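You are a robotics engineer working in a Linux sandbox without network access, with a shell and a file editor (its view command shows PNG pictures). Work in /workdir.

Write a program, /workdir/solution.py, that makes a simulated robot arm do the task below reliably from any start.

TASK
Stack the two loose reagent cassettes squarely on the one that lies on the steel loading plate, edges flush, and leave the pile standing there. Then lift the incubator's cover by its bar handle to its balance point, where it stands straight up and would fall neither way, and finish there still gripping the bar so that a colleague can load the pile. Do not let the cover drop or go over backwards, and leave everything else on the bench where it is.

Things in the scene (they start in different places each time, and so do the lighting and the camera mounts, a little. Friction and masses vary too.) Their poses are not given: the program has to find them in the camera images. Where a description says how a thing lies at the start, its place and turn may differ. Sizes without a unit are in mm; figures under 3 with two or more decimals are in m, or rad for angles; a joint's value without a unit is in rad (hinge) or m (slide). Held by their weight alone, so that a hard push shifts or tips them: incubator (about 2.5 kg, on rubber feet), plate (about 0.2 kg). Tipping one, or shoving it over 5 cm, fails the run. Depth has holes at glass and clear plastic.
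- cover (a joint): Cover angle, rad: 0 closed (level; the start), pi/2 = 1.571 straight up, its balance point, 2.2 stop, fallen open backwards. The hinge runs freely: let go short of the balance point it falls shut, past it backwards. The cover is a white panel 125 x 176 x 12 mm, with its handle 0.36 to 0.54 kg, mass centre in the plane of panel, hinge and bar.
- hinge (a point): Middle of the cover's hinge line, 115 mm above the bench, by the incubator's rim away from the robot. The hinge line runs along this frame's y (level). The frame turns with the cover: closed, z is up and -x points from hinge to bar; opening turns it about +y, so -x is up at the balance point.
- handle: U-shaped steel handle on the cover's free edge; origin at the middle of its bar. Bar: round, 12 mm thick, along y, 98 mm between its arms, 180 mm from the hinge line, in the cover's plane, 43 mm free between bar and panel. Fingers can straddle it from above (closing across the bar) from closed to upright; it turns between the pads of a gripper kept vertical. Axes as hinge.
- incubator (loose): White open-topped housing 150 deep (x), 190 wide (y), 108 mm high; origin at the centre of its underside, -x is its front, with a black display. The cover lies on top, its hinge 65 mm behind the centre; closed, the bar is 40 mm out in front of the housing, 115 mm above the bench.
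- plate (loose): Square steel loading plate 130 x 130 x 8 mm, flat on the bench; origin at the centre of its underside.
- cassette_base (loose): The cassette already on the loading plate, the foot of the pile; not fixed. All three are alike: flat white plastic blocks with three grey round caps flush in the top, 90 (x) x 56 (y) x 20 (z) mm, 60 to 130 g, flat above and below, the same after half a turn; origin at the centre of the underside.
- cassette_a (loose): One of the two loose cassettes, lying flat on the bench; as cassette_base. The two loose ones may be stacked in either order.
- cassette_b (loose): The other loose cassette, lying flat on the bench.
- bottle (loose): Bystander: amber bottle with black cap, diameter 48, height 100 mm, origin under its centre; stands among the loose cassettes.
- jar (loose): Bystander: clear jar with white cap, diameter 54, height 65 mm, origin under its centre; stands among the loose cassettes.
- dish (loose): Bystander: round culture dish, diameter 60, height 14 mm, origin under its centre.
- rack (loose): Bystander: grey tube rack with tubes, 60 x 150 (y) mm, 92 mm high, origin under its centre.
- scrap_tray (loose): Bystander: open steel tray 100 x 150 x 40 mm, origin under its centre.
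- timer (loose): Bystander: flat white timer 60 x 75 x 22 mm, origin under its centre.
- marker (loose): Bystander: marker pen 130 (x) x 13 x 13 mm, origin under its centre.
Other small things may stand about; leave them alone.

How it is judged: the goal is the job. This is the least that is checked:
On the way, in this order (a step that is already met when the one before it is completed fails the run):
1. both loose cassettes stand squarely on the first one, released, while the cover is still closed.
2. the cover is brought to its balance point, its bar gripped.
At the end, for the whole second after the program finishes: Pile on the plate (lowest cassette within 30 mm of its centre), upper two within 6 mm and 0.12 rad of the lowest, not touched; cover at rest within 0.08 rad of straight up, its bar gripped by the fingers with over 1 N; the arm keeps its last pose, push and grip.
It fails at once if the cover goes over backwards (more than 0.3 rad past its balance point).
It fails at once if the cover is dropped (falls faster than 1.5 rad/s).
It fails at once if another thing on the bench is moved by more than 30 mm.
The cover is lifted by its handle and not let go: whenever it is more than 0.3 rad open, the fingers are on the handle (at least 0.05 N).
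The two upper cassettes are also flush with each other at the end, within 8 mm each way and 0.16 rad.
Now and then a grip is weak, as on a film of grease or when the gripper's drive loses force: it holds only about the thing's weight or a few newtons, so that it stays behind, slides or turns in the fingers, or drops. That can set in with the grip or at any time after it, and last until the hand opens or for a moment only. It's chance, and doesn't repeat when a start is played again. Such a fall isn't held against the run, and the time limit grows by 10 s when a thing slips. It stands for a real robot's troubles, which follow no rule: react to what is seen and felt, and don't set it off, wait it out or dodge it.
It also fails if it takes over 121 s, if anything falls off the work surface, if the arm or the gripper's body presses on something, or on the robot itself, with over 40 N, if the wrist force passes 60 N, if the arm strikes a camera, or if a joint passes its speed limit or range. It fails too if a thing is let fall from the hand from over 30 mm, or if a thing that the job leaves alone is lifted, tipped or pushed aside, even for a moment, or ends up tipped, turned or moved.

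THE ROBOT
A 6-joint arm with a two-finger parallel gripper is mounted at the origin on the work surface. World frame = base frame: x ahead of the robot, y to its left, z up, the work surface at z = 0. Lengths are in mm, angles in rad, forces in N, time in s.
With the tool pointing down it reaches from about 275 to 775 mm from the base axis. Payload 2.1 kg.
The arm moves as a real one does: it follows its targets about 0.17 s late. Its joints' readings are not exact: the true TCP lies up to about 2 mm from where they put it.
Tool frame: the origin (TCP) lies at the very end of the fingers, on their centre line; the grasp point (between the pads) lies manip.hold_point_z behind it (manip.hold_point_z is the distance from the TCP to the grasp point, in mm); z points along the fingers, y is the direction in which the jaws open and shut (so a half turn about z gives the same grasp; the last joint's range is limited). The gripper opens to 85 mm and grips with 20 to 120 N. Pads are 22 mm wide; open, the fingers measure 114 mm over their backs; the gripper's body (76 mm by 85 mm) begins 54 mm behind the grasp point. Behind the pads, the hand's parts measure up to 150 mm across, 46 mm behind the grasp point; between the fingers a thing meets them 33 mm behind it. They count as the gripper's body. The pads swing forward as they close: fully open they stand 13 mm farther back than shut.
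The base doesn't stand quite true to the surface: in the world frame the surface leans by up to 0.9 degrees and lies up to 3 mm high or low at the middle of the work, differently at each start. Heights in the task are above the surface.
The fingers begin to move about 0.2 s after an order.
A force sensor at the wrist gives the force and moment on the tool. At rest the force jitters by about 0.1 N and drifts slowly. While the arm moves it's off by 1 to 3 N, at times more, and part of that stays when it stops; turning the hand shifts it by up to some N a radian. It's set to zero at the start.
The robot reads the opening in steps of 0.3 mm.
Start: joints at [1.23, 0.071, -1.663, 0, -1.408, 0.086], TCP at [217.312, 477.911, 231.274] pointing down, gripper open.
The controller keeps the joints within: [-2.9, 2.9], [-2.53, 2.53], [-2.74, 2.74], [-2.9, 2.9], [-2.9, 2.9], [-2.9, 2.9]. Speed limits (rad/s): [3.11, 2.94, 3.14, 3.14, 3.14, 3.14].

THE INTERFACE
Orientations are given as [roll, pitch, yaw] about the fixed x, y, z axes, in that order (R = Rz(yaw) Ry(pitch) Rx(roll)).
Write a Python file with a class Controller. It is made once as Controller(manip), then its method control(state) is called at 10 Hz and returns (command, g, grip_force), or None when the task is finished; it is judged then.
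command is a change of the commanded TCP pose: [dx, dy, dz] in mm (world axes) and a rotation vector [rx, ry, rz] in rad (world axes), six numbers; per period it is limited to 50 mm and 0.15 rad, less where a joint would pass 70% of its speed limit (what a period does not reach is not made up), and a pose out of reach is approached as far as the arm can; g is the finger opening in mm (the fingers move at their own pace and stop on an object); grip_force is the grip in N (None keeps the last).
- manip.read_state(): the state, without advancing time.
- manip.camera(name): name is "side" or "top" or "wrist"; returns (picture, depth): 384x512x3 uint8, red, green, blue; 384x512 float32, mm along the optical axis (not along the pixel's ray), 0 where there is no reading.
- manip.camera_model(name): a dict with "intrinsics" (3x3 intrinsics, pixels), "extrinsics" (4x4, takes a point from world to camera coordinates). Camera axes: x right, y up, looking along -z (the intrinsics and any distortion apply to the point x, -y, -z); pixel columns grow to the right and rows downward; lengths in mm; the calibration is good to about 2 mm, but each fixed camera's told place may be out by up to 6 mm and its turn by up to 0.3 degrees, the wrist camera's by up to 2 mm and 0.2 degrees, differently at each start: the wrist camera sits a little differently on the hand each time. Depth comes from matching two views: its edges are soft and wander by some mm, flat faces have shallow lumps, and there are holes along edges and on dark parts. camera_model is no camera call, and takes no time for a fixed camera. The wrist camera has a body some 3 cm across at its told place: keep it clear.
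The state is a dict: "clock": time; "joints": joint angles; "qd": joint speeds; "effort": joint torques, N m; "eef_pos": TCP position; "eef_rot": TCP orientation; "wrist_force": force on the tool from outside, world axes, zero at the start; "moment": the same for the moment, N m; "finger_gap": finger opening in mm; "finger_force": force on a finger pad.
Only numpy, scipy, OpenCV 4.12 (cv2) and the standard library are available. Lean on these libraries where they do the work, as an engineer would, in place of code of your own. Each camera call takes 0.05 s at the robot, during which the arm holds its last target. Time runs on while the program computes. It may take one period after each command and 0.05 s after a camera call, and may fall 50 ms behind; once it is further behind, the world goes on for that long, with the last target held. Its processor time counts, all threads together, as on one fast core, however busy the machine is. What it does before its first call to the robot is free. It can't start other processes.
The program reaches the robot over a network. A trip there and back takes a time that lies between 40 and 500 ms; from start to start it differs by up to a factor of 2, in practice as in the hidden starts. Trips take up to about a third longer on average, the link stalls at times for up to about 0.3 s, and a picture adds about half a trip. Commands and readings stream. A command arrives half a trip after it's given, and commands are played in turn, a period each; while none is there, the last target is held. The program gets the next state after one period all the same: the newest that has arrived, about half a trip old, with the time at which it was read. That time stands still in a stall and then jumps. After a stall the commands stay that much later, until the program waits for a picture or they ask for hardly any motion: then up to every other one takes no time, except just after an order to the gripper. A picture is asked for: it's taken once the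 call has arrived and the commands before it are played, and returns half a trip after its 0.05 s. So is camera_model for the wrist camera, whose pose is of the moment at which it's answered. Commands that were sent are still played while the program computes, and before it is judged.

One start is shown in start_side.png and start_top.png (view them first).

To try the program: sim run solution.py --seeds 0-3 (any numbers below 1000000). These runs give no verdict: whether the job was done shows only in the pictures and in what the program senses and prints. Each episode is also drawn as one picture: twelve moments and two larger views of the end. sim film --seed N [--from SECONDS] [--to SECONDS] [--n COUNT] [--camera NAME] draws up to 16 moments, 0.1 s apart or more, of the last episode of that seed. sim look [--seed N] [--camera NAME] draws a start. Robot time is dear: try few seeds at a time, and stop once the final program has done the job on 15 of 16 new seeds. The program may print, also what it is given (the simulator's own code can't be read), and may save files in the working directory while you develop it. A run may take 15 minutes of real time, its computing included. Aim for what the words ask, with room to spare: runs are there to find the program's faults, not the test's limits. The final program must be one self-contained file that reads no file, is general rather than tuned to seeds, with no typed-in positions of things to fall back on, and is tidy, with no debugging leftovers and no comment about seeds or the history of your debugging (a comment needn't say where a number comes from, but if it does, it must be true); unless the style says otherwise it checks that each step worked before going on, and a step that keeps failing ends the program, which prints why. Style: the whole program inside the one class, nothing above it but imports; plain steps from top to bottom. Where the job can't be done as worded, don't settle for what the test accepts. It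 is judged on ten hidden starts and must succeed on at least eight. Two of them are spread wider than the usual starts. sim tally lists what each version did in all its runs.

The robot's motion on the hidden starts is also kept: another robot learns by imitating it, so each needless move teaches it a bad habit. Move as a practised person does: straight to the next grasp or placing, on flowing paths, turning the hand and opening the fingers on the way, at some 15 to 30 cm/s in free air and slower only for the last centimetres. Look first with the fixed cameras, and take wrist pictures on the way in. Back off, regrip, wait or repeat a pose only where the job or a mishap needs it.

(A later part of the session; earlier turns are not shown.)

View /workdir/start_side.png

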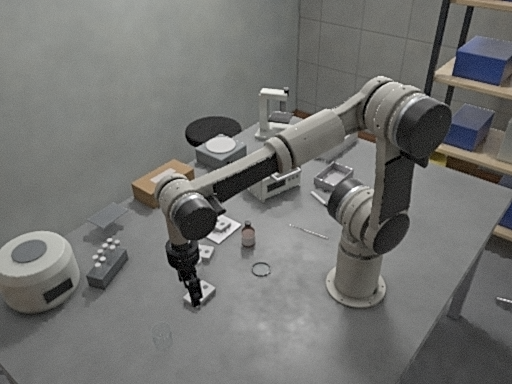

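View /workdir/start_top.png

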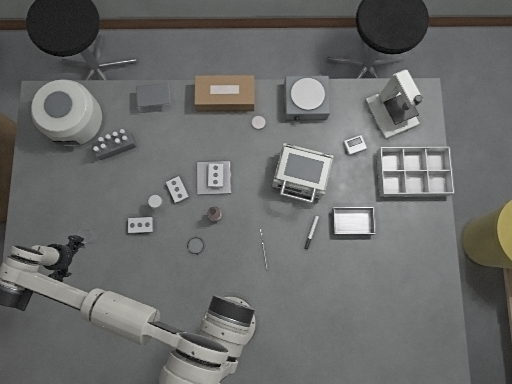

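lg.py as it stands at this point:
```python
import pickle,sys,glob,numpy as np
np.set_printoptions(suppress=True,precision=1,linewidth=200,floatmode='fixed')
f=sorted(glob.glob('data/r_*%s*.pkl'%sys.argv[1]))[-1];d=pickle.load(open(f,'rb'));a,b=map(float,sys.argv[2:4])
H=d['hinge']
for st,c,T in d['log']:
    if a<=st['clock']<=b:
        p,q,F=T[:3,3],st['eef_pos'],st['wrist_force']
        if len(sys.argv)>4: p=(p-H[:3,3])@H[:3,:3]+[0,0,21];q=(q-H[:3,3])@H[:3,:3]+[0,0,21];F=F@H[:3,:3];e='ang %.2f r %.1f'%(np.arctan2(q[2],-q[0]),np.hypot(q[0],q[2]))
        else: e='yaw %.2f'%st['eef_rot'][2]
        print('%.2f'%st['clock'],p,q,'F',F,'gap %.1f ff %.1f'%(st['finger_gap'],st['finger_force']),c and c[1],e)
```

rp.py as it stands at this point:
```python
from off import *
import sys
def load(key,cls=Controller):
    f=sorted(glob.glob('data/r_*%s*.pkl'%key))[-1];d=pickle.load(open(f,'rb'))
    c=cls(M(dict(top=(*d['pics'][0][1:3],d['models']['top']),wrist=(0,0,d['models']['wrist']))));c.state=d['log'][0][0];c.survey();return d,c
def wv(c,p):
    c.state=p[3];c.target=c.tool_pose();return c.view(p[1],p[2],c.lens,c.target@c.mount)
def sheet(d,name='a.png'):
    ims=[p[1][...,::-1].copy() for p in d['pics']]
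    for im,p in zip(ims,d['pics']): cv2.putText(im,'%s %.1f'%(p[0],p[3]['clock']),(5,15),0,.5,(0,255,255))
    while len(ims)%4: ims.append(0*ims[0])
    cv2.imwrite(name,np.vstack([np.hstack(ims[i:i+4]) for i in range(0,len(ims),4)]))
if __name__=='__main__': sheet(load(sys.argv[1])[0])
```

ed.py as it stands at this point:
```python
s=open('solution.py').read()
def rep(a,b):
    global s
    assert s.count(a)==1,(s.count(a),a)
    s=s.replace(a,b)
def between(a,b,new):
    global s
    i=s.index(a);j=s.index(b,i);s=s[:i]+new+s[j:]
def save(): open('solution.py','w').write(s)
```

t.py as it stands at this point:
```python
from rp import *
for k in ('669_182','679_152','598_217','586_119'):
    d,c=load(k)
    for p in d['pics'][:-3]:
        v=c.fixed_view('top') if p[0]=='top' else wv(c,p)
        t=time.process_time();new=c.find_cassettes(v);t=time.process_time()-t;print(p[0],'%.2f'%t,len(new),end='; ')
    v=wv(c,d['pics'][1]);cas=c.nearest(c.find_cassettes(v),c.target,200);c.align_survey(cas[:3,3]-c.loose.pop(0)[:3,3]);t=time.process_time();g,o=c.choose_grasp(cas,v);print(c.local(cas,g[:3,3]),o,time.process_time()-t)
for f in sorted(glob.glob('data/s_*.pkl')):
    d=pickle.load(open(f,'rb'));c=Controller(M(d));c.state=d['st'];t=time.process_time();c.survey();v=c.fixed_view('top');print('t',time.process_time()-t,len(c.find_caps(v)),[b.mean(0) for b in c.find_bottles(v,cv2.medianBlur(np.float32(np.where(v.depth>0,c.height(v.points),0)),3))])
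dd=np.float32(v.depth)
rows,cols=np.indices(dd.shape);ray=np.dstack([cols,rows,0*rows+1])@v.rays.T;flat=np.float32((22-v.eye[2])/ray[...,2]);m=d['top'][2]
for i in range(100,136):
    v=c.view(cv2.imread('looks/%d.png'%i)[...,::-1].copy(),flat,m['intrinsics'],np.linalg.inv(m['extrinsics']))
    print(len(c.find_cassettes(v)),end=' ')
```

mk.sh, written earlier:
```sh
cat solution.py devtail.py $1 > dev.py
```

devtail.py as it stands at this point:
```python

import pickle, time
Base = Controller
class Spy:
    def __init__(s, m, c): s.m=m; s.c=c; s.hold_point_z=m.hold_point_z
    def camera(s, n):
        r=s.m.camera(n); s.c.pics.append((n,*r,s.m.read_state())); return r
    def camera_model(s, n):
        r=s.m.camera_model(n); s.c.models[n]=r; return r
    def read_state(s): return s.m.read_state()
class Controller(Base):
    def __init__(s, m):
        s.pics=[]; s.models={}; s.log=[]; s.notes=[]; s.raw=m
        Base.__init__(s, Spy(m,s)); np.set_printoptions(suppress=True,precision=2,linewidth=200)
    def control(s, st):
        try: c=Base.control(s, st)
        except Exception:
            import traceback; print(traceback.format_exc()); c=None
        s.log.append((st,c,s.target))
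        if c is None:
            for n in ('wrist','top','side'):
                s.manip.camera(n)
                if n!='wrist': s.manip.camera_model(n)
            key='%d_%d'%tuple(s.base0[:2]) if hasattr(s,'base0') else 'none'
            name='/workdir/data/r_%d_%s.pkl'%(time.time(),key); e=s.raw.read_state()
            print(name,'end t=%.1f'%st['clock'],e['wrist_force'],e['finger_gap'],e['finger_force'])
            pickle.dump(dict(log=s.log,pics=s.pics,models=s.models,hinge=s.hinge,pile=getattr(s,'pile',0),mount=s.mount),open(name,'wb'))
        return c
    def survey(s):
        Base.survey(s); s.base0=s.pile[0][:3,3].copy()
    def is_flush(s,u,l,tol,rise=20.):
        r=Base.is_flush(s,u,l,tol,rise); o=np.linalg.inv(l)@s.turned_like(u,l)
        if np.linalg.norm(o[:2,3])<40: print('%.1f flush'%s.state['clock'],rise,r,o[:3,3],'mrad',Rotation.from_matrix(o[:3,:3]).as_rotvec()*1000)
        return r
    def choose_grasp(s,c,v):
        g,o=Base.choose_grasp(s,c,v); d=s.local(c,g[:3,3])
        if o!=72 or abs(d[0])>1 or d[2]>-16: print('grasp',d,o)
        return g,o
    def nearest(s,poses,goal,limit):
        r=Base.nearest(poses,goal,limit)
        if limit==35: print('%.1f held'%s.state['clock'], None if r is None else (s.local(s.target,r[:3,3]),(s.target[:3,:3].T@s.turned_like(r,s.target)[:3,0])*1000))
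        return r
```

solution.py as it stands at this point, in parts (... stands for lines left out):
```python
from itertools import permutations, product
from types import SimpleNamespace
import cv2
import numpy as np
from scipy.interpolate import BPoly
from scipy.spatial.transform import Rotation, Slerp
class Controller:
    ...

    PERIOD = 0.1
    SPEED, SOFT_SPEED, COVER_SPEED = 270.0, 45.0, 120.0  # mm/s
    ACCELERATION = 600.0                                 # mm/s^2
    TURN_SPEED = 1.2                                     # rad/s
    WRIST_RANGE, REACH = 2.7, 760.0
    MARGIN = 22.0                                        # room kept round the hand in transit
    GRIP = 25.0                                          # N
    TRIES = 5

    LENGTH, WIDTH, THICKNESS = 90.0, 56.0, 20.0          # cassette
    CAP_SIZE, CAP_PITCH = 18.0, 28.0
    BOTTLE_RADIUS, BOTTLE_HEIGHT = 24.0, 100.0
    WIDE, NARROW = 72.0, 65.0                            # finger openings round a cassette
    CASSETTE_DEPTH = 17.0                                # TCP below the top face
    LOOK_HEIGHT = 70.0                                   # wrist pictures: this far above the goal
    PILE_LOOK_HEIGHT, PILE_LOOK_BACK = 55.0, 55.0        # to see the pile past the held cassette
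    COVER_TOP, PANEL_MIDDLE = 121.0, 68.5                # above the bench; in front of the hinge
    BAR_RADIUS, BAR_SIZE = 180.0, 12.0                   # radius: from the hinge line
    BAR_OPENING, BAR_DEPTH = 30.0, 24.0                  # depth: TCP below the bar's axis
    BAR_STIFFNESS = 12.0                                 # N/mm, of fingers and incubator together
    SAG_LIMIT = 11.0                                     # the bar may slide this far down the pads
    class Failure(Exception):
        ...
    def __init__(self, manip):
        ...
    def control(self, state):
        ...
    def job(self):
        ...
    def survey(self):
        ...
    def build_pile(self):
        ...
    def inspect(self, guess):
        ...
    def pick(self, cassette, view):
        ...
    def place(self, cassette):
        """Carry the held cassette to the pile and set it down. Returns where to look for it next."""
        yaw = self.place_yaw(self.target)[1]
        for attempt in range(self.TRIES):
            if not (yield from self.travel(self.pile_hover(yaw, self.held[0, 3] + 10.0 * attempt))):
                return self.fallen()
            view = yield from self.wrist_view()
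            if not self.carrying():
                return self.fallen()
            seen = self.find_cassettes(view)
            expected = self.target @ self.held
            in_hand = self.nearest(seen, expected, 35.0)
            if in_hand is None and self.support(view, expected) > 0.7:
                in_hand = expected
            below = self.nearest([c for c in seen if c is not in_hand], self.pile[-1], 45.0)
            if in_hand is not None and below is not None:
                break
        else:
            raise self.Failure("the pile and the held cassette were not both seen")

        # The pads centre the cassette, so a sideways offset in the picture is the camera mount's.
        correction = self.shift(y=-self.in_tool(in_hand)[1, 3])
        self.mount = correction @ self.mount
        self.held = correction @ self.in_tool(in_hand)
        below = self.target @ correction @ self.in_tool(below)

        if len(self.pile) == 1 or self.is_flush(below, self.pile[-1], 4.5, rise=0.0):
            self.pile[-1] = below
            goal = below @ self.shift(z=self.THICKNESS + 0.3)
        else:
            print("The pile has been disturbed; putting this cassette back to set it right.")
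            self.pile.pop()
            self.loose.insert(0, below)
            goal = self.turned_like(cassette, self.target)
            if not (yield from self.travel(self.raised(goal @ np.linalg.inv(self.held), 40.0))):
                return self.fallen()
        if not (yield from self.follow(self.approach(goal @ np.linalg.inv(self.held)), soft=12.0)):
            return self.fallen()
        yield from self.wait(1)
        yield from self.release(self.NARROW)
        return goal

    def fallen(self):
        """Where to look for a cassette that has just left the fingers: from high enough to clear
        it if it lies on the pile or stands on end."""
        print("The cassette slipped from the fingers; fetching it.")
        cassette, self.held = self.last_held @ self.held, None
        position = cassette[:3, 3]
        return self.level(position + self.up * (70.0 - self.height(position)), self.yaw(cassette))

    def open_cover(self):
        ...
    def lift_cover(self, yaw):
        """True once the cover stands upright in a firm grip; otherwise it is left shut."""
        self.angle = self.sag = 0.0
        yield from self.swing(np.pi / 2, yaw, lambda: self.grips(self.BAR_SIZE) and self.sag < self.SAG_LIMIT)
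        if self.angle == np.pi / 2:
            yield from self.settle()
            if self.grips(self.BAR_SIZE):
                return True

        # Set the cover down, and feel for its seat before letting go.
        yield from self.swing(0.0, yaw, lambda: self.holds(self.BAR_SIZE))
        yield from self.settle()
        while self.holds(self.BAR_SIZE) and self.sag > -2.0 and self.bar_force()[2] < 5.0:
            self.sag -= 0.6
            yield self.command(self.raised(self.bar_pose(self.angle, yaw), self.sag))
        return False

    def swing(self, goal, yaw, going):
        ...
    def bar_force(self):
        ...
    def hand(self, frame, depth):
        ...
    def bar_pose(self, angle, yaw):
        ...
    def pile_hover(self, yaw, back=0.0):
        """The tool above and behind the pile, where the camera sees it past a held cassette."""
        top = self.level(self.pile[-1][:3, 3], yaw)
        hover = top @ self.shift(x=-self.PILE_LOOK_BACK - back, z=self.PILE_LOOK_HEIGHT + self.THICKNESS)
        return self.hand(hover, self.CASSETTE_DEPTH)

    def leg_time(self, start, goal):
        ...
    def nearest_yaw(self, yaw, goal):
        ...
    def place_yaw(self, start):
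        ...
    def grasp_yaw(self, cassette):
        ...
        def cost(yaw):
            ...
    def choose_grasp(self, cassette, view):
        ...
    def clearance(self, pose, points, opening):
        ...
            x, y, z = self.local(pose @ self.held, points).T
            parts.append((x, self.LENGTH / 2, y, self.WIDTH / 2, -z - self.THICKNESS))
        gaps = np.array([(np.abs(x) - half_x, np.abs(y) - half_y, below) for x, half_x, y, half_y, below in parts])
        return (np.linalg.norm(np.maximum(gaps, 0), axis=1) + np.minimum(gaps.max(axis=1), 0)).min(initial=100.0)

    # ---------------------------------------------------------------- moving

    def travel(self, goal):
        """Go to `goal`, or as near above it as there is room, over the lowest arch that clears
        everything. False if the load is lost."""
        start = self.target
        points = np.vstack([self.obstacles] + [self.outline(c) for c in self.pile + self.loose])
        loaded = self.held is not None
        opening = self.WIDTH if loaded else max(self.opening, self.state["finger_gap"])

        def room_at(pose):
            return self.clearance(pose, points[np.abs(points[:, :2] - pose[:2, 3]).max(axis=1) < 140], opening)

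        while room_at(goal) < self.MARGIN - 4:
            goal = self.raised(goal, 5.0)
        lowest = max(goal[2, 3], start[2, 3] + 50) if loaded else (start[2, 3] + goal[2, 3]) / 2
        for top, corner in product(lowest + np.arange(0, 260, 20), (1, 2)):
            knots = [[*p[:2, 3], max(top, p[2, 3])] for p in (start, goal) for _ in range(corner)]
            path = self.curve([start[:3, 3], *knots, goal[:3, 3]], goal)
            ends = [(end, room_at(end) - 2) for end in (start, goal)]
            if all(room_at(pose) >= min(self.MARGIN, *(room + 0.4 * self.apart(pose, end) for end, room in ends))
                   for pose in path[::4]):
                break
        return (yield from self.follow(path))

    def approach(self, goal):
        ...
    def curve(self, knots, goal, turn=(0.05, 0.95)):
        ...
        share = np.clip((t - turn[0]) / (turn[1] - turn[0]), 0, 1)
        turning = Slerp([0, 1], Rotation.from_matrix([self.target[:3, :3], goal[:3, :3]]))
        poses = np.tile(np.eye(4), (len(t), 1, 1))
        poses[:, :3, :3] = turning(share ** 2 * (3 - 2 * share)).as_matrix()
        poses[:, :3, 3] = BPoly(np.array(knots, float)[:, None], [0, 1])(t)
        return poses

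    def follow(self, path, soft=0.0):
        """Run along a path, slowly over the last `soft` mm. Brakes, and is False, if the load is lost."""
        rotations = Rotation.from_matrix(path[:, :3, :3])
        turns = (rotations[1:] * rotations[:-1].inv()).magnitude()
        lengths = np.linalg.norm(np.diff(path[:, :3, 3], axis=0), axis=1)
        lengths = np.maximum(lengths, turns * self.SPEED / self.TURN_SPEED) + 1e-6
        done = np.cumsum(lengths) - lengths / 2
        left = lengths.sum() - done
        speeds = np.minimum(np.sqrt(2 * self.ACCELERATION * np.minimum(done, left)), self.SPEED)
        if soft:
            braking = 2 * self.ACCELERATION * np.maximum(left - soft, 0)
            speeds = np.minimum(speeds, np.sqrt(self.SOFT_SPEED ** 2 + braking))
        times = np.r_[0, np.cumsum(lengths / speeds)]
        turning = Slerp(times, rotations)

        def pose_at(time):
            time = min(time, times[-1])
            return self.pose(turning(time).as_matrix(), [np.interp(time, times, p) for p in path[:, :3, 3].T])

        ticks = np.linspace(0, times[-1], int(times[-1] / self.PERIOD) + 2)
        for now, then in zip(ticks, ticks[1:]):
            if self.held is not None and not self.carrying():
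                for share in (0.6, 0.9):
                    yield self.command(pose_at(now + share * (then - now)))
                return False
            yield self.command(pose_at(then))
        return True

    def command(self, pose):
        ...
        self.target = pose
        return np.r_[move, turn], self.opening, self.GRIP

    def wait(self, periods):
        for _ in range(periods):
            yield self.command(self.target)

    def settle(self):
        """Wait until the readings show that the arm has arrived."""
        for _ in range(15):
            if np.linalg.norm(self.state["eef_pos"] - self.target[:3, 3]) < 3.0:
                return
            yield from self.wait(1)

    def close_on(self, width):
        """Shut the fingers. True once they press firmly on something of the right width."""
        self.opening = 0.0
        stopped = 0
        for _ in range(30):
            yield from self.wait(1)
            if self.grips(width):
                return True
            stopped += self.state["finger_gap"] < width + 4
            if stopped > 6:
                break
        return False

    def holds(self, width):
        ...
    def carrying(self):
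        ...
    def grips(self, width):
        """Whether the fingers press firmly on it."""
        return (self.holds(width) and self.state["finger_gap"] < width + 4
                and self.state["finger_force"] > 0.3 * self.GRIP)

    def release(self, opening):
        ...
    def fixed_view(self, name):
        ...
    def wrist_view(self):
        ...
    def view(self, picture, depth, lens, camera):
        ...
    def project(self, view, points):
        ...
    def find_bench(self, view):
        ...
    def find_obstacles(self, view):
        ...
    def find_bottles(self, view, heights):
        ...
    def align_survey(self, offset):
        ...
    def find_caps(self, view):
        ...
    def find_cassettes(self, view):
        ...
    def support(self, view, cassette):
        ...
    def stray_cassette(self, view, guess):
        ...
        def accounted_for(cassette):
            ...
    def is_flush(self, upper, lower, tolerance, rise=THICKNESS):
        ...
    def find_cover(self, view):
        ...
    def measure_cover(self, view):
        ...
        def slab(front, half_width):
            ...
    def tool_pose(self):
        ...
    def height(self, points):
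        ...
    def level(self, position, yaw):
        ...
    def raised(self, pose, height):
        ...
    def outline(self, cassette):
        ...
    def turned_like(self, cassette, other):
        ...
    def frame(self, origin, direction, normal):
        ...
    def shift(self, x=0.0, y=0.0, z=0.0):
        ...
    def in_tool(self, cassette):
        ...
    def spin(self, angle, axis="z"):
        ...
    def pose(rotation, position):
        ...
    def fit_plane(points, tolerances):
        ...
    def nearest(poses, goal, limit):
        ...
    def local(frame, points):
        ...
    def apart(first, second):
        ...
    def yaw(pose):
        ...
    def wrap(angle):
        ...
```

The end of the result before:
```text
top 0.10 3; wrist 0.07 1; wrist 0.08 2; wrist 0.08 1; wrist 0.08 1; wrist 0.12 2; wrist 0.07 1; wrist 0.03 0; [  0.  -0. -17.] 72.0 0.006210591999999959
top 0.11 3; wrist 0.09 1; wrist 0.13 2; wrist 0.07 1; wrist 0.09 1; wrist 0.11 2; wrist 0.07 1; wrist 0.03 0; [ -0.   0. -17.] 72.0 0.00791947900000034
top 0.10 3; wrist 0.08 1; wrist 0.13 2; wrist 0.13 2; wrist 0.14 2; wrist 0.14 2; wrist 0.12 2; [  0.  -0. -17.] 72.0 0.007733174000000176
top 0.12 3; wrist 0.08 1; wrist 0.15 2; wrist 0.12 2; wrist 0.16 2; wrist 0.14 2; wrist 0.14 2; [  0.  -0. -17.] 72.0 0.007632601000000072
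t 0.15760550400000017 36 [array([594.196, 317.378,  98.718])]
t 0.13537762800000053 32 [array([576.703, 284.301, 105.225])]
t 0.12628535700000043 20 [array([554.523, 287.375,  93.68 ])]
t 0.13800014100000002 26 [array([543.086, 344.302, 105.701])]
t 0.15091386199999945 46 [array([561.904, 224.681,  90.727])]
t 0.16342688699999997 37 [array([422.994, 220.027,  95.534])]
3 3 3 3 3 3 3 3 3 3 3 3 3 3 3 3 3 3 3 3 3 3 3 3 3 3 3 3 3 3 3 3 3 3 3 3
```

```bash
cd /workdir; sed -i "s/hinge=s.hinge/hinge=getattr(s,'hinge',0)/; s/print('grasp',d,o)/print('grasp',d,o,'lean %.2f'%np.arccos(-g[:3,2]@c[:3,2]))/" devtail.py; sh mk.sh; sim run dev.py --seeds 0,5,120,117
```

```text
seed 0: ran (38.68 s, 0.53 s of it while the program computed)
  peaks (forces smoothed over 0.04 s; joint_speed as a share of its limit): {'wrist_N': 14.68, 'joint_speed': 0.37}
  printed:
    8.1 held (array([ -0.27,   0.65, -17.38]), array([1000.  ,   -2.23,   -0.76]))
    11.3 flush 20.0 True [-0.19  0.45 21.43] mrad [ 1.58  0.43 -2.12]
    The cassette slipped from the fingers; fetching it.
    23.3 held (array([  0.32,   0.03, -16.74]), array([1000.  ,   -0.89,    1.6 ]))
    23.3 flush 0.0 True [-0.18  0.34 -1.01] mrad [-0.74  2.43 -0.8 ]
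    26.5 flush 20.0 True [-0.3  -0.23 21.05] mrad [-2.21  2.82  1.07]
    Done: the pile stands flush and the cover is held upright.
    /workdir/data/r_1799220633_598_218.pkl end t=35.2 [-0.93  3.17 -0.36] 11.055 25.277079641819
seed 5: ran (29.97 s, 0.41 s of it while the program computed)
  peaks (forces smoothed over 0.04 s; joint_speed as a share of its limit): {'wrist_N': 14.93, 'joint_speed': 0.49}
  printed:
    7.9 held (array([ -0.34,   0.51, -17.72]), array([999.99,   3.9 ,  -0.2 ]))
    10.8 flush 20.0 True [ 0.07 -0.55 20.72] mrad [-1.33 -0.83 -1.08]
    17.6 held (array([  0.33,   0.02, -17.07]), array([1000.  ,    1.06,    0.36]))
    17.6 flush 0.0 True [-0.79 -0.09 -0.16] mrad [-2.39  0.73  2.63]
    20.4 flush 20.0 True [ 0.41 -0.64 19.99] mrad [-1.93  1.64 -0.29]
    Done: the pile stands flush and the cover is held upright.
    /workdir/data/r_1799220621_687_52.pkl end t=27.4 [-0.06  4.97 -2.14] 11.055 24.66894954442978
seed 120: ran (33.92 s, 0.57 s of it while the program computed)
  peaks (forces smoothed over 0.04 s; joint_speed as a share of its limit): {'wrist_N': 12.98, 'joint_speed': 0.46}
  printed:
    grasp [-16.96  -0.   -11.3 ] 65.0 lean 0.45
    9.4 held (array([21.26, -0.8 , -3.08]), array([899.43,   9.22, 436.97]))
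    13.0 flush 20.0 True [-0.81  0.47 20.8 ] mrad [-1.69  1.39 -2.24]
    19.0 held (array([  0.24,  -0.23, -16.35]), array([1000.  ,    1.2 ,   -0.04]))
    19.0 flush 0.0 True [-0.52  0.42 -0.12] mrad [0.41 0.87 0.55]
    22.1 flush 20.0 True [-0.09 -0.09 20.49] mrad [ 0.7  -0.17 -0.31]
    Done: the pile stands flush and the cover is held upright.
    /workdir/data/r_1799220627_707_4.pkl end t=30.6 [-0.11  5.11 -2.06] 11.055 25.637601613998413
seed 117: ran (30.15 s, 0.51 s of it while the program computed)
  peaks (forces smoothed over 0.04 s; joint_speed as a share of its limit): {'wrist_N': 12.57, 'joint_speed': 0.46}
  printed:
    8.0 held (array([ -0.4 ,  -0.08, -17.42]), array([1000.  ,    0.29,   -0.39]))
    11.0 flush 20.0 True [ 0.03 -0.54 20.75] mrad [0.76 0.14 0.09]
    16.9 held (array([ -0.83,   0.  , -16.39]), array([1000.  ,   -1.15,    0.47]))
    16.9 flush 0.0 True [-0.23 -0.83 -0.45] mrad [-2.31  0.72 -0.98]
    19.9 flush 20.0 True [ 0.2  -0.86 20.52] mrad [ 3.58  0.23 -3.32]
    Done: the pile stands flush and the cover is held upright.
    /workdir/data/r_1799220622_589_15.pkl end t=27.3 [-0.58  5.97 -0.62] 11.055 24.97209280729294
seed 0 drawn, picture: /workdir/pics/film_17_0.png
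seed 5 drawn, picture: /workdir/pics/film_17_5.png
seed 117 drawn, picture: /workdir/pics/film_17_117.png
seed 120 drawn, picture: /workdir/pics/film_17_120.png
4 run
```

```bash
cd /workdir; python3 lg.py 598_218 14.5 21; python3 rp.py 707_4; sim film --seed 120 --from 4 --to 13 --n 12 --camera side
```

View /workdir/a.png

```text
14.61 [438.1 159.4   6.9] [439.1 158.6  71.7] F [ 0.8 -1.1  1.0] gap 72.0 ff 0.0 72.0 yaw 0.13
14.72 [438.1 159.4   6.9] [438.8 159.0  58.4] F [ 0.4 -1.7  0.8] gap 72.0 ff 0.0 0.0 yaw 0.13
14.79 [438.1 159.4   6.9] [438.5 159.1  48.1] F [ 0.8 -0.7  0.8] gap 72.0 ff 0.0 0.0 yaw 0.13
14.92 [438.1 159.4   6.9] [437.5 158.8  29.4] F [ 0.4 -1.7 -1.6] gap 72.0 ff 0.0 0.0 yaw 0.13
15.02 [438.1 159.4   6.9] [437.2 158.8  19.3] F [-0.1 -1.4 -1.4] gap 72.0 ff 0.0 0.0 yaw 0.13
15.10 [438.1 159.4   6.9] [437.5 159.1  14.3] F [0.4 0.3 0.5] gap 72.0 ff 0.0 0.0 yaw 0.13
15.22 [438.1 159.4   6.9] [438.1 159.4  10.2] F [ 0.7 -0.3  0.3] gap 72.0 ff 0.0 0.0 yaw 0.13
15.30 [438.1 159.4   6.9] [438.1 159.4   8.5] F [ 0.6 -0.8 -0.3] gap 72.0 ff 0.0 0.0 yaw 0.13
15.42 [438.1 159.4   6.9] [438.1 159.5   7.5] F [ 0.2 -0.9 -0.1] gap 65.0 ff 0.0 0.0 yaw 0.13
15.52 [438.1 159.4  11.8] [438.3 159.6   7.6] F [-1.7 -2.1 13.3] gap 55.3 ff 26.5 0.0 yaw 0.13
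15.58 [438.6 159.8  21.7] [438.3 159.6   7.6] F [-1.5 -1.7 14.2] gap 55.3 ff 26.7 0.0 yaw 0.13
15.69 [440.5 161.3  36.8] [438.3 159.6   7.5] F [ 0.5 -0.6  1.2] gap 55.3 ff 27.6 0.0 yaw 0.13
15.81 [445.3 165.3  56.5] [438.2 159.5   7.3] F [ 0.8 -0.7  0.2] gap 55.6 ff 10.5 0.0 yaw 0.13
15.93 [454.9 173.1  78.4] [438.1 159.5   7.2] F [ 0.8 -0.1  0.4] gap 55.6 ff 9.2 0.0 yaw 0.13
16.01 [466.9 182.8  95.3] [438.1 159.5   7.1] F [ 0.7 -0.1  0.8] gap 55.9 ff 9.2 0.0 yaw 0.13
16.08 [478.4 192.2 106.6] [438.0 159.4   7.2] F [ 1.2 -0.7 -1.2] gap 55.9 ff 9.0 0.0 yaw 0.13
16.22 [489.8 201.5 114.8] [436.5 158.8  11.6] F [ 0.6 -1.2 -1.6] gap 55.6 ff 7.5 0.0 yaw 0.13
16.32 [501.0 210.6 121.0] [437.7 159.7  22.1] F [ 0.9 -0.6 -0.7] gap 53.3 ff 0.0 0.0 yaw 0.13
16.40 [507.7 216.1 123.9] [440.2 161.6  34.9] F [-1.2 -1.9  0.1] gap 40.5 ff 0.0 0.0 yaw 0.12
16.52 [511.1 218.8 125.1] [446.5 166.7  57.0] F [-0.3  0.8  0.5] gap 21.8 ff 0.0 0.0 yaw 0.08
16.62 [509.0 217.1 125.4] [456.1 174.2  77.4] F [-0.0 -1.8 -1.1] gap 5.7 ff 0.0 65.0 yaw 0.00
16.73 [504.5 213.4 125.7] [468.4 184.1  95.8] F [0.8 1.4 0.1] gap 0.0 ff 0.0 65.0 yaw -0.10
16.82 [498.2 208.3 125.9] [478.8 192.8 107.0] F [1.6 0.5 1.7] gap 0.0 ff 0.0 65.0 yaw -0.21
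16.91 [490.1 201.6 126.1] [487.7 200.2 114.0] F [ 1.6 -1.4 -0.6] gap 0.0 ff 0.0 65.0 yaw -0.30
17.02 [480.0 193.3 126.3] [499.4 209.8 121.0] F [ 0.5 -0.6  1.9] gap 0.0 ff 0.0 65.0 yaw -0.42
17.07 [469.2 184.4 126.6] [503.2 212.9 122.7] F [ 1.9 -1.9  1.1] gap 0.0 ff 0.0 65.0 yaw -0.45
17.18 [459.1 176.1 126.7] [508.3 217.2 124.8] F [ 0.4 -0.5 -0.2] gap 0.0 ff 0.0 65.0 yaw -0.51
17.32 [450.9 169.4 126.9] [507.8 217.0 125.6] F [ 0.4 -0.8 -0.4] gap 6.0 ff 0.0 65.0 yaw -0.52
17.42 [444.7 164.3 127.0] [503.7 213.9 125.7] F [ 0.3 -1.0 -1.6] gap 19.4 ff 0.0 65.0 yaw -0.49
17.49 [440.2 160.6 127.0] [499.4 210.3 126.1] F [ 1.4 -0.6 -1.3] gap 30.8 ff 0.0 65.0 yaw -0.45
17.62 [438.1 158.9 127.1] [490.0 202.5 126.6] F [ 1.7  0.7 -0.6] gap 49.6 ff 0.0 65.0 yaw -0.36
17.72 [438.1 158.9 127.1] [480.5 194.6 127.0] F [-1.5  0.3 -0.2] gap 64.0 ff 0.0 65.0 yaw -0.27
17.81 [438.1 158.9 127.1] [471.1 186.9 127.4] F [ 0.8 -1.5  0.2] gap 65.0 ff 0.0 65.0 yaw -0.17
17.93 [438.1 158.9 127.1] [459.9 177.6 127.9] F [0.7 0.6 0.6] gap 65.0 ff 0.0 65.0 yaw -0.06
18.01 [437.8 158.9 123.7] [453.0 171.9 128.2] F [-0.2  0.1 -0.8] gap 65.0 ff 0.0 72.0 yaw 0.01
18.87 [437.6 158.8 114.5] [437.9 158.9 127.0] F [ 0.9 -0.6  0.1] gap 65.0 ff 0.0 72.0 yaw 0.13
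18.94 [437.5 158.8  99.5] [437.9 158.9 127.0] F [ 0.9 -0.9  0.2] gap 65.0 ff 0.0 72.0 yaw 0.13
19.03 [437.4 159.0  78.6] [437.9 158.9 127.0] F [ 0.8 -0.8 -0.1] gap 65.0 ff 0.0 72.0 yaw 0.13
19.13 [437.3 159.2  54.5] [437.9 158.9 127.0] F [ 1.0 -0.7  0.1] gap 65.0 ff 0.0 72.0 yaw 0.13
19.23 [437.2 159.4  35.5] [437.9 158.9 127.0] F [ 0.9 -0.7  0.4] gap 65.0 ff 0.0 72.0 yaw 0.13
19.36 [437.2 159.5  22.3] [438.3 159.0 125.3] F [ 0.1 -1.2 -0.9] gap 65.0 ff 0.0 72.0 yaw 0.13
19.43 [437.2 159.6  15.0] [438.4 158.9 121.0] F [ 0.3 -0.2  0.6] gap 71.7 ff 0.0 72.0 yaw 0.13
19.56 [437.2 159.6  10.6] [438.4 158.7 106.5] F [ 1.2 -1.2  0.2] gap 72.0 ff 0.0 72.0 yaw 0.13
19.64 [437.1 159.7   6.9] [438.2 158.8  92.1] F [0.4 0.7 0.4] gap 72.0 ff 0.0 72.0 yaw 0.13
19.75 [437.1 159.7   6.9] [438.0 158.8  69.2] F [-0.6 -1.1  0.3] gap 72.0 ff 0.0 0.0 yaw 0.13
19.85 [437.1 159.7   6.9] [437.2 158.6  48.0] F [-0.3 -1.6 -1.8] gap 72.0 ff 0.0 0.0 yaw 0.13
19.96 [437.1 159.7   6.9] [436.6 158.3  30.0] F [ 0.6 -1.1  0.4] gap 72.0 ff 0.0 0.0 yaw 0.13
20.07 [437.1 159.7   6.9] [436.6 158.4  18.9] F [ 1.2 -0.5 -1.5] gap 72.0 ff 0.0 0.0 yaw 0.13
20.16 [437.1 159.7   6.9] [437.0 158.9  13.7] F [ 0.8 -1.3  0.1] gap 72.0 ff 0.0 0.0 yaw 0.13
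20.26 [437.1 159.7   6.9] [437.3 159.3   9.8] F [ 0.9 -0.6 -0.1] gap 72.0 ff 0.0 0.0 yaw 0.13
20.33 [437.1 159.7   6.9] [437.2 159.4   8.2] F [ 0.8 -0.7 -0.2] gap 72.0 ff 0.0 0.0 yaw 0.13
20.46 [437.1 159.7   6.9] [437.4 159.6   7.5] F [ 0.8 -0.8 -0.1] gap 59.0 ff 0.0 0.0 yaw 0.13
20.57 [437.2 159.7  11.8] [437.6 159.7   7.6] F [-1.2 -2.3 14.3] gap 55.3 ff 26.7 0.0 yaw 0.13
20.62 [437.7 160.1  21.7] [437.6 159.7   7.6] F [-1.1 -2.2 14.3] gap 55.3 ff 26.7 0.0 yaw 0.13
20.76 [439.6 161.6  36.8] [437.6 159.7   7.6] F [-0.8 -2.3 14.3] gap 55.3 ff 26.7 0.0 yaw 0.13
20.83 [444.4 165.6  56.5] [437.6 159.7   7.6] F [-1.2 -2.4 14.7] gap 55.3 ff 26.7 0.0 yaw 0.13
20.95 [454.1 173.3  78.4] [437.6 159.7   7.6] F [-1.0 -2.1 14.5] gap 55.3 ff 26.7 0.0 yaw 0.13
picture: /workdir/pics/part_0_120.png
```

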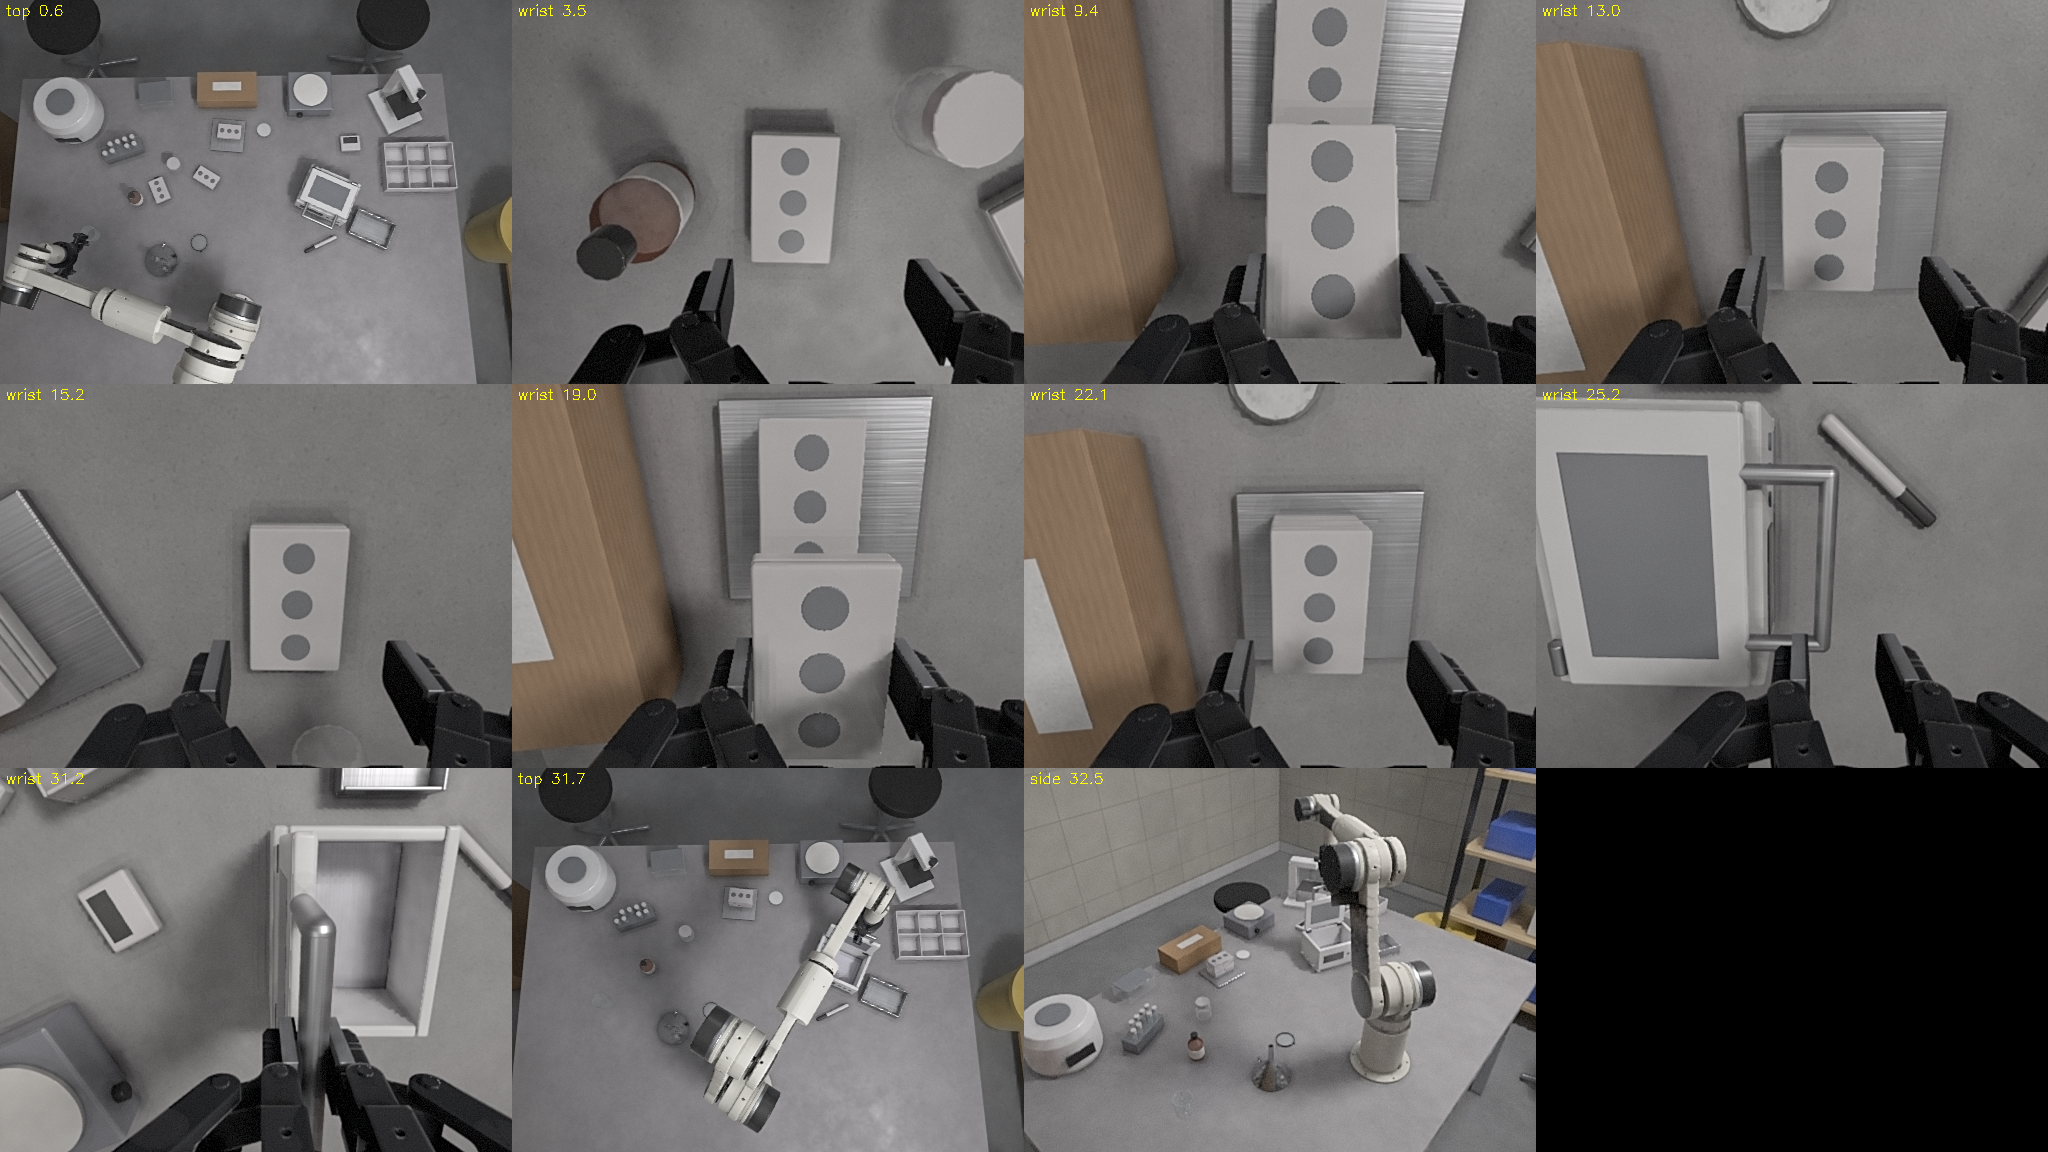

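```bash
cd /workdir; python3 - <<'E'
from ed import *
rep("GRIP = 25.0  ","GRIP = 20.0  ")
rep("""        hover = top @ self.shift(x=-self.PILE_LOOK_BACK - back, z=self.PILE_LOOK_HEIGHT + self.THICKNESS)
        return self.hand(hover, self.CASSETTE_DEPTH)
""","""        height = self.THICKNESS + self.PILE_LOOK_HEIGHT + 3 * max(back, 0)
        return self.hand(top @ self.shift(x=-self.PILE_LOOK_BACK - back, z=height), self.CASSETTE_DEPTH)
""")
rep("""            if not (yield from self.travel(self.pile_hover(yaw, self.held[0, 3] + 10.0 * attempt))):
                return self.fallen()
            view = yield from self.wrist_view()
""","""            if not (yield from self.carry(self.pile_hover(yaw, self.held[0, 3] + 8.0 * attempt))):
                return self.fallen()
            view = yield from self.wrist_view()
""")
rep("if not (yield from self.travel(self.raised(goal @","if not (yield from self.carry(self.raised(goal @")
rep("""        if not (yield from self.follow(self.approach(goal @ np.linalg.inv(self.held)), soft=12.0)):
""","""        if not (yield from self.follow(self.approach(goal @ np.linalg.inv(self.held)), 12.0, self.carrying)):
""")
rep('''    def fallen(self):''','''    def carry(self, goal):
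        """Travel with the cassette. If the grip weakens, stop, and go on only if it is still there."""
        if (yield from self.travel(goal, lambda: self.carrying() and self.grips(self.WIDTH))):
            return True
        for _ in range(12):
            if not self.carrying():
                return False
            if self.arrived():
                break
            yield from self.wait(1)
        return (yield from self.travel(goal, self.carrying))

    def fallen(self):''')
rep("def travel(self, goal):","def travel(self, goal, going=lambda: True):")
rep("everything. False if the load is lost.","everything. False if `going` fails on the way.")
rep("        return (yield from self.follow(path))","        return (yield from self.follow(path, 0.0, going))")
rep("def follow(self, path, soft=0.0):","def follow(self, path, soft, going=lambda: True):")
rep("Brakes, and is False, if the load is lost.","Brakes, and is False, if `going` fails.")
rep("            if self.held is not None and not self.carrying():\n","            if not going():\n")
between("    def settle(","    def close_on",'''    def arrived(self):
        return np.linalg.norm(self.state["eef_pos"] - self.target[:3, 3]) < 3.0

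    def settle(self):
        """Wait until the readings have caught up with the commands."""
        for _ in range(12):
            if self.arrived():
                return
            yield from self.wait(1)

''')
rep("> 0.3 * self.GRIP","> 0.6 * self.GRIP")
rep("lambda: self.grips(self.BAR_SIZE) and self.sag < self.SAG_LIMIT","lambda: self.holds(self.BAR_SIZE) and self.sag < self.SAG_LIMIT")
rep("""            if self.grips(self.BAR_SIZE):
                return True
""","""            if self.holds(self.BAR_SIZE) and self.state["finger_force"] > 4.0:
                return True
""")
rep("stands upright in a firm grip;","stands upright with its bar gripped;")
rep("lowest = max(goal[2, 3], start[2, 3] + 50) if loaded else (start[2, 3] + goal[2, 3]) / 2","lowest = goal[2, 3] if loaded else (start[2, 3] + goal[2, 3]) / 2")
save()
E
cat > drop.py <<'E'

Logged = Controller
class Controller(Logged):
    """Test rig: lets go at chosen moments, and grips the bar too high, unknown to the program."""
    def __init__(s,m):
        Logged.__init__(s,m); s.done=set(); s.openfor=0; s.extra=0.; s.plan=None
    def control(s,st):
        c=Logged.control(s,st)
        if c is None: return c
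        if s.plan is None:
            s.plan=PLANS[int(s.base0[0]//1) % len(PLANS)] if not KEYS else PLANS[int(np.argmin([np.hypot(*(s.base0[:2]-k)) for k in KEYS]))]; print('PLAN',s.plan)
        cmd,g,f=c; cmd=np.array(cmd)
        if s.held is not None:
            lvl=len(s.pile); d=s.apart(s.target,s.pile[-1]); want=s.plan[lvl-1]
            if want and lvl not in s.done and d<want:
                s.done.add(lvl); s.openfor=3; print('%.1f forced drop at'%st['clock'],s.target[:3,3],d)
        onbar=len(s.pile)==3 and not s.loose
        if onbar and 'bar' not in s.done and s.plan[2]:
            if s.plan[2]>0:
                if s.height(s.target[:3,3])<160 and s.apart(s.target,s.bar_pose(0,0))<5 and s.extra<s.plan[2]:
                    k=min(4,s.plan[2]-s.extra); s.extra+=k; cmd[2]+=k
                    if s.extra>=s.plan[2]: s.done.add('bar')
            elif getattr(s,'angle',0)>-s.plan[2]: s.done.add('bar'); s.openfor=4
        if onbar and 'bar' in s.done and s.extra and g==0 and not hasattr(s,'shifted'):
            s.shifted=1; s.hinge=s.raised(s.hinge,s.extra); s.target=s.raised(s.target,s.extra); s.realhinge=1; s.pending=s.extra
        if getattr(s,'pending',0) and hasattr(s,'angle') and s.angle>0:
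            s.hinge=s.raised(s.hinge,-s.pending); s.pending=0
        if s.openfor: s.openfor-=1; g=st['finger_gap']*0+(64 if not onbar else 22)
        return cmd,g,f
KEYS=[(598,218),(687,52),(589,15),(586,119)]
PLANS=[(60,0,-0.1),(0,60,0),(150,25,0),(85,85,0)]
E
sh mk.sh drop.py; sim run dev.py --seeds 0,5,117,2
```

```text
seed 0: ran (39.7 s, 0.9 s of it while the program computed)
  peaks (forces smoothed over 0.04 s; joint_speed as a share of its limit): {'wrist_N': 12.97, 'joint_speed': 0.3}
  printed:
    PLAN (60, 0, -0.1)
    6.8 forced drop at [567.72 265.88 128.21] 56.57711812423832
    The cassette slipped from the fingers; fetching it.
    No cassette under the hand; looking from above.
    No cassette under the hand; looking from above.
    No cassette under the hand; looking from above.
    No cassette under the hand; looking from above.
    No cassette under the hand; looking from above.
    Stopped: a cassette is lost, or does not lie caps up
    /workdir/data/r_1799220751_598_218.pkl end t=35.6 [ 0.2   0.07 -0.06] 64.99000000000001 0.0
seed 5: ran (48.21 s, 0.46 s of it while the program computed)
  peaks (forces smoothed over 0.04 s; joint_speed as a share of its limit): {'wrist_N': 14.43, 'joint_speed': 0.49}
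  printed:
    PLAN (0, 60, 0)
    7.9 held (array([ -0.32,   0.51, -17.77]), array([1000.  ,    2.89,    0.51]))
    10.8 flush 20.0 True [ 0.1  -0.56 20.73] mrad [-1.03 -0.83 -1.7 ]
    16.7 forced drop at [637.72  77.07 109.61] 55.72668805625636
    The cassette slipped from the fingers; fetching it.
    No cassette under the hand; looking from above.
    No cassette under the hand; looking from above.
    No cassette under the hand; looking from above.
    No cassette under the hand; looking from above.
    No cassette under the hand; looking from above.
    Stopped: a cassette is lost, or does not lie caps up
    /workdir/data/r_1799220758_687_52.pkl end t=45.3 [ 0.31 -0.6   0.21] 64.99000000000001 0.0
seed 117: stopped at 22.82 s: the force at the wrist passed 60 N (22.82 s, 0.56 s of it while the program computed)
  peaks (forces smoothed over 0.04 s; joint_speed as a share of its limit): {'wrist_N': 61.25, 'joint_speed': 0.27}
  printed:
    PLAN (150, 25, 0)
    6.4 forced drop at [525.21 118.79 119.04] 129.63830250577394
    The cassette slipped from the fingers; fetching it.
    grasp [ -0.  -0. -12.] 72.0 lean 0.00
    12.5 held (array([ -1.04,  -0.06, -10.38]), array([1000.  ,   -0.4 ,   -0.38]))
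    15.4 flush 20.0 True [ 0.11 -0.72 20.7 ] mrad [ 1.44 -0.99 -1.79]
    21.4 held (array([ -0.68,  -0.03, -16.56]), array([1000.  ,   -0.97,    0.67]))
    21.4 flush 0.0 True [-0.11 -0.98 -0.28] mrad [-2.49  1.95  0.01]
    21.8 forced drop at [582.77   7.16  94.7 ] 9.507023058900549
seed 2: ran (53.17 s, 1.05 s of it while the program computed)
  peaks (forces smoothed over 0.04 s; joint_speed as a share of its limit): {'wrist_N': 13.89, 'joint_speed': 0.38}
  printed:
    PLAN (85, 85, 0)
    5.8 forced drop at [517.53 169.68  82.36] 83.92408791347715
    The cassette slipped from the fingers; fetching it.
    12.4 held (array([  0.33,   0.4 , -15.76]), array([999.99,   3.15,  -0.54]))
    15.3 flush 20.0 True [ 0.3  -0.22 20.5 ] mrad [ 0.96  0.54 -0.48]
    19.5 forced drop at [512.75 100.91 101.5 ] 69.57874910489069
    The cassette slipped from the fingers; fetching it.
    No cassette under the hand; looking from above.
    No cassette under the hand; looking from above.
    No cassette under the hand; looking from above.
    No cassette under the hand; looking from above.
    No cassette under the hand; looking from above.
    Stopped: a cassette is lost, or does not lie caps up
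    /workdir/data/r_1799220769_586_119.pkl end t=50.0 [ 0.18  0.21 -0.03] 64.99000000000001 0.0
seed 0 drawn, picture: /workdir/pics/film_21_0.png
seed 2 drawn, picture: /workdir/pics/film_21_2.png
seed 5 drawn, picture: /workdir/pics/film_21_5.png
seed 117 drawn, picture: /workdir/pics/film_21_117.png
4 run
```

```bash
cd /workdir; cat > t.py <<'E'
from rp import *
ims=[]
for k,idx in (('598_218',(2,3)),('687_52',(5,6)),('586_119',(2,6,7))):
    d,c=load(k);print([(p[0],round(p[3]['clock'],1)) for p in d['pics']])
    for i in idx:
        p=d['pics'][i];im=p[1][...,::-1]
        if p[0]=='top': im=cv2.resize(im[90:218,130:300],(512,384),interpolation=cv2.INTER_CUBIC)
        ims.append(im)
ims.append(0*ims[0])
cv2.imwrite('a.png',np.vstack([np.hstack(ims[:4]),np.hstack(ims[4:])]))
E
python3 t.py; sim film --seed 117 --from 21.6 --to 22.9 --n 12 --camera wrist
```

View /workdir/a.png

```text
[('top', 0.9), ('wrist', 3.7), ('wrist', 8.1), ('wrist', 10.1), ('top', 12.8), ('wrist', 15.9), ('top', 18.7), ('wrist', 21.7), ('top', 24.6), ('wrist', 27.7), ('top', 30.5), ('wrist', 33.5), ('top', 36.2), ('wrist', 37.0), ('top', 37.6), ('side', 38.2)]
[('top', 0.5), ('wrist', 3.3), ('wrist', 7.9), ('wrist', 10.8), ('wrist', 13.6), ('wrist', 17.6), ('wrist', 19.0), ('top', 21.8), ('wrist', 25.0), ('top', 27.8), ('wrist', 30.9), ('top', 33.7), ('wrist', 36.8), ('top', 39.8), ('wrist', 42.9), ('top', 45.7), ('wrist', 46.1), ('top', 46.5), ('side', 46.8)]
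[('top', 0.5), ('wrist', 3.3), ('wrist', 7.2), ('wrist', 8.7), ('wrist', 12.4), ('wrist', 15.3), ('wrist', 17.3), ('wrist', 20.8), ('wrist', 22.5), ('top', 25.5), ('wrist', 28.7), ('top', 31.9), ('wrist', 35.2), ('top', 38.2), ('wrist', 41.4), ('top', 44.4), ('wrist', 47.6), ('top', 50.5), ('wrist', 50.9), ('top', 51.3), ('side', 51.7)]
picture: /workdir/pics/part_1_117.png
```

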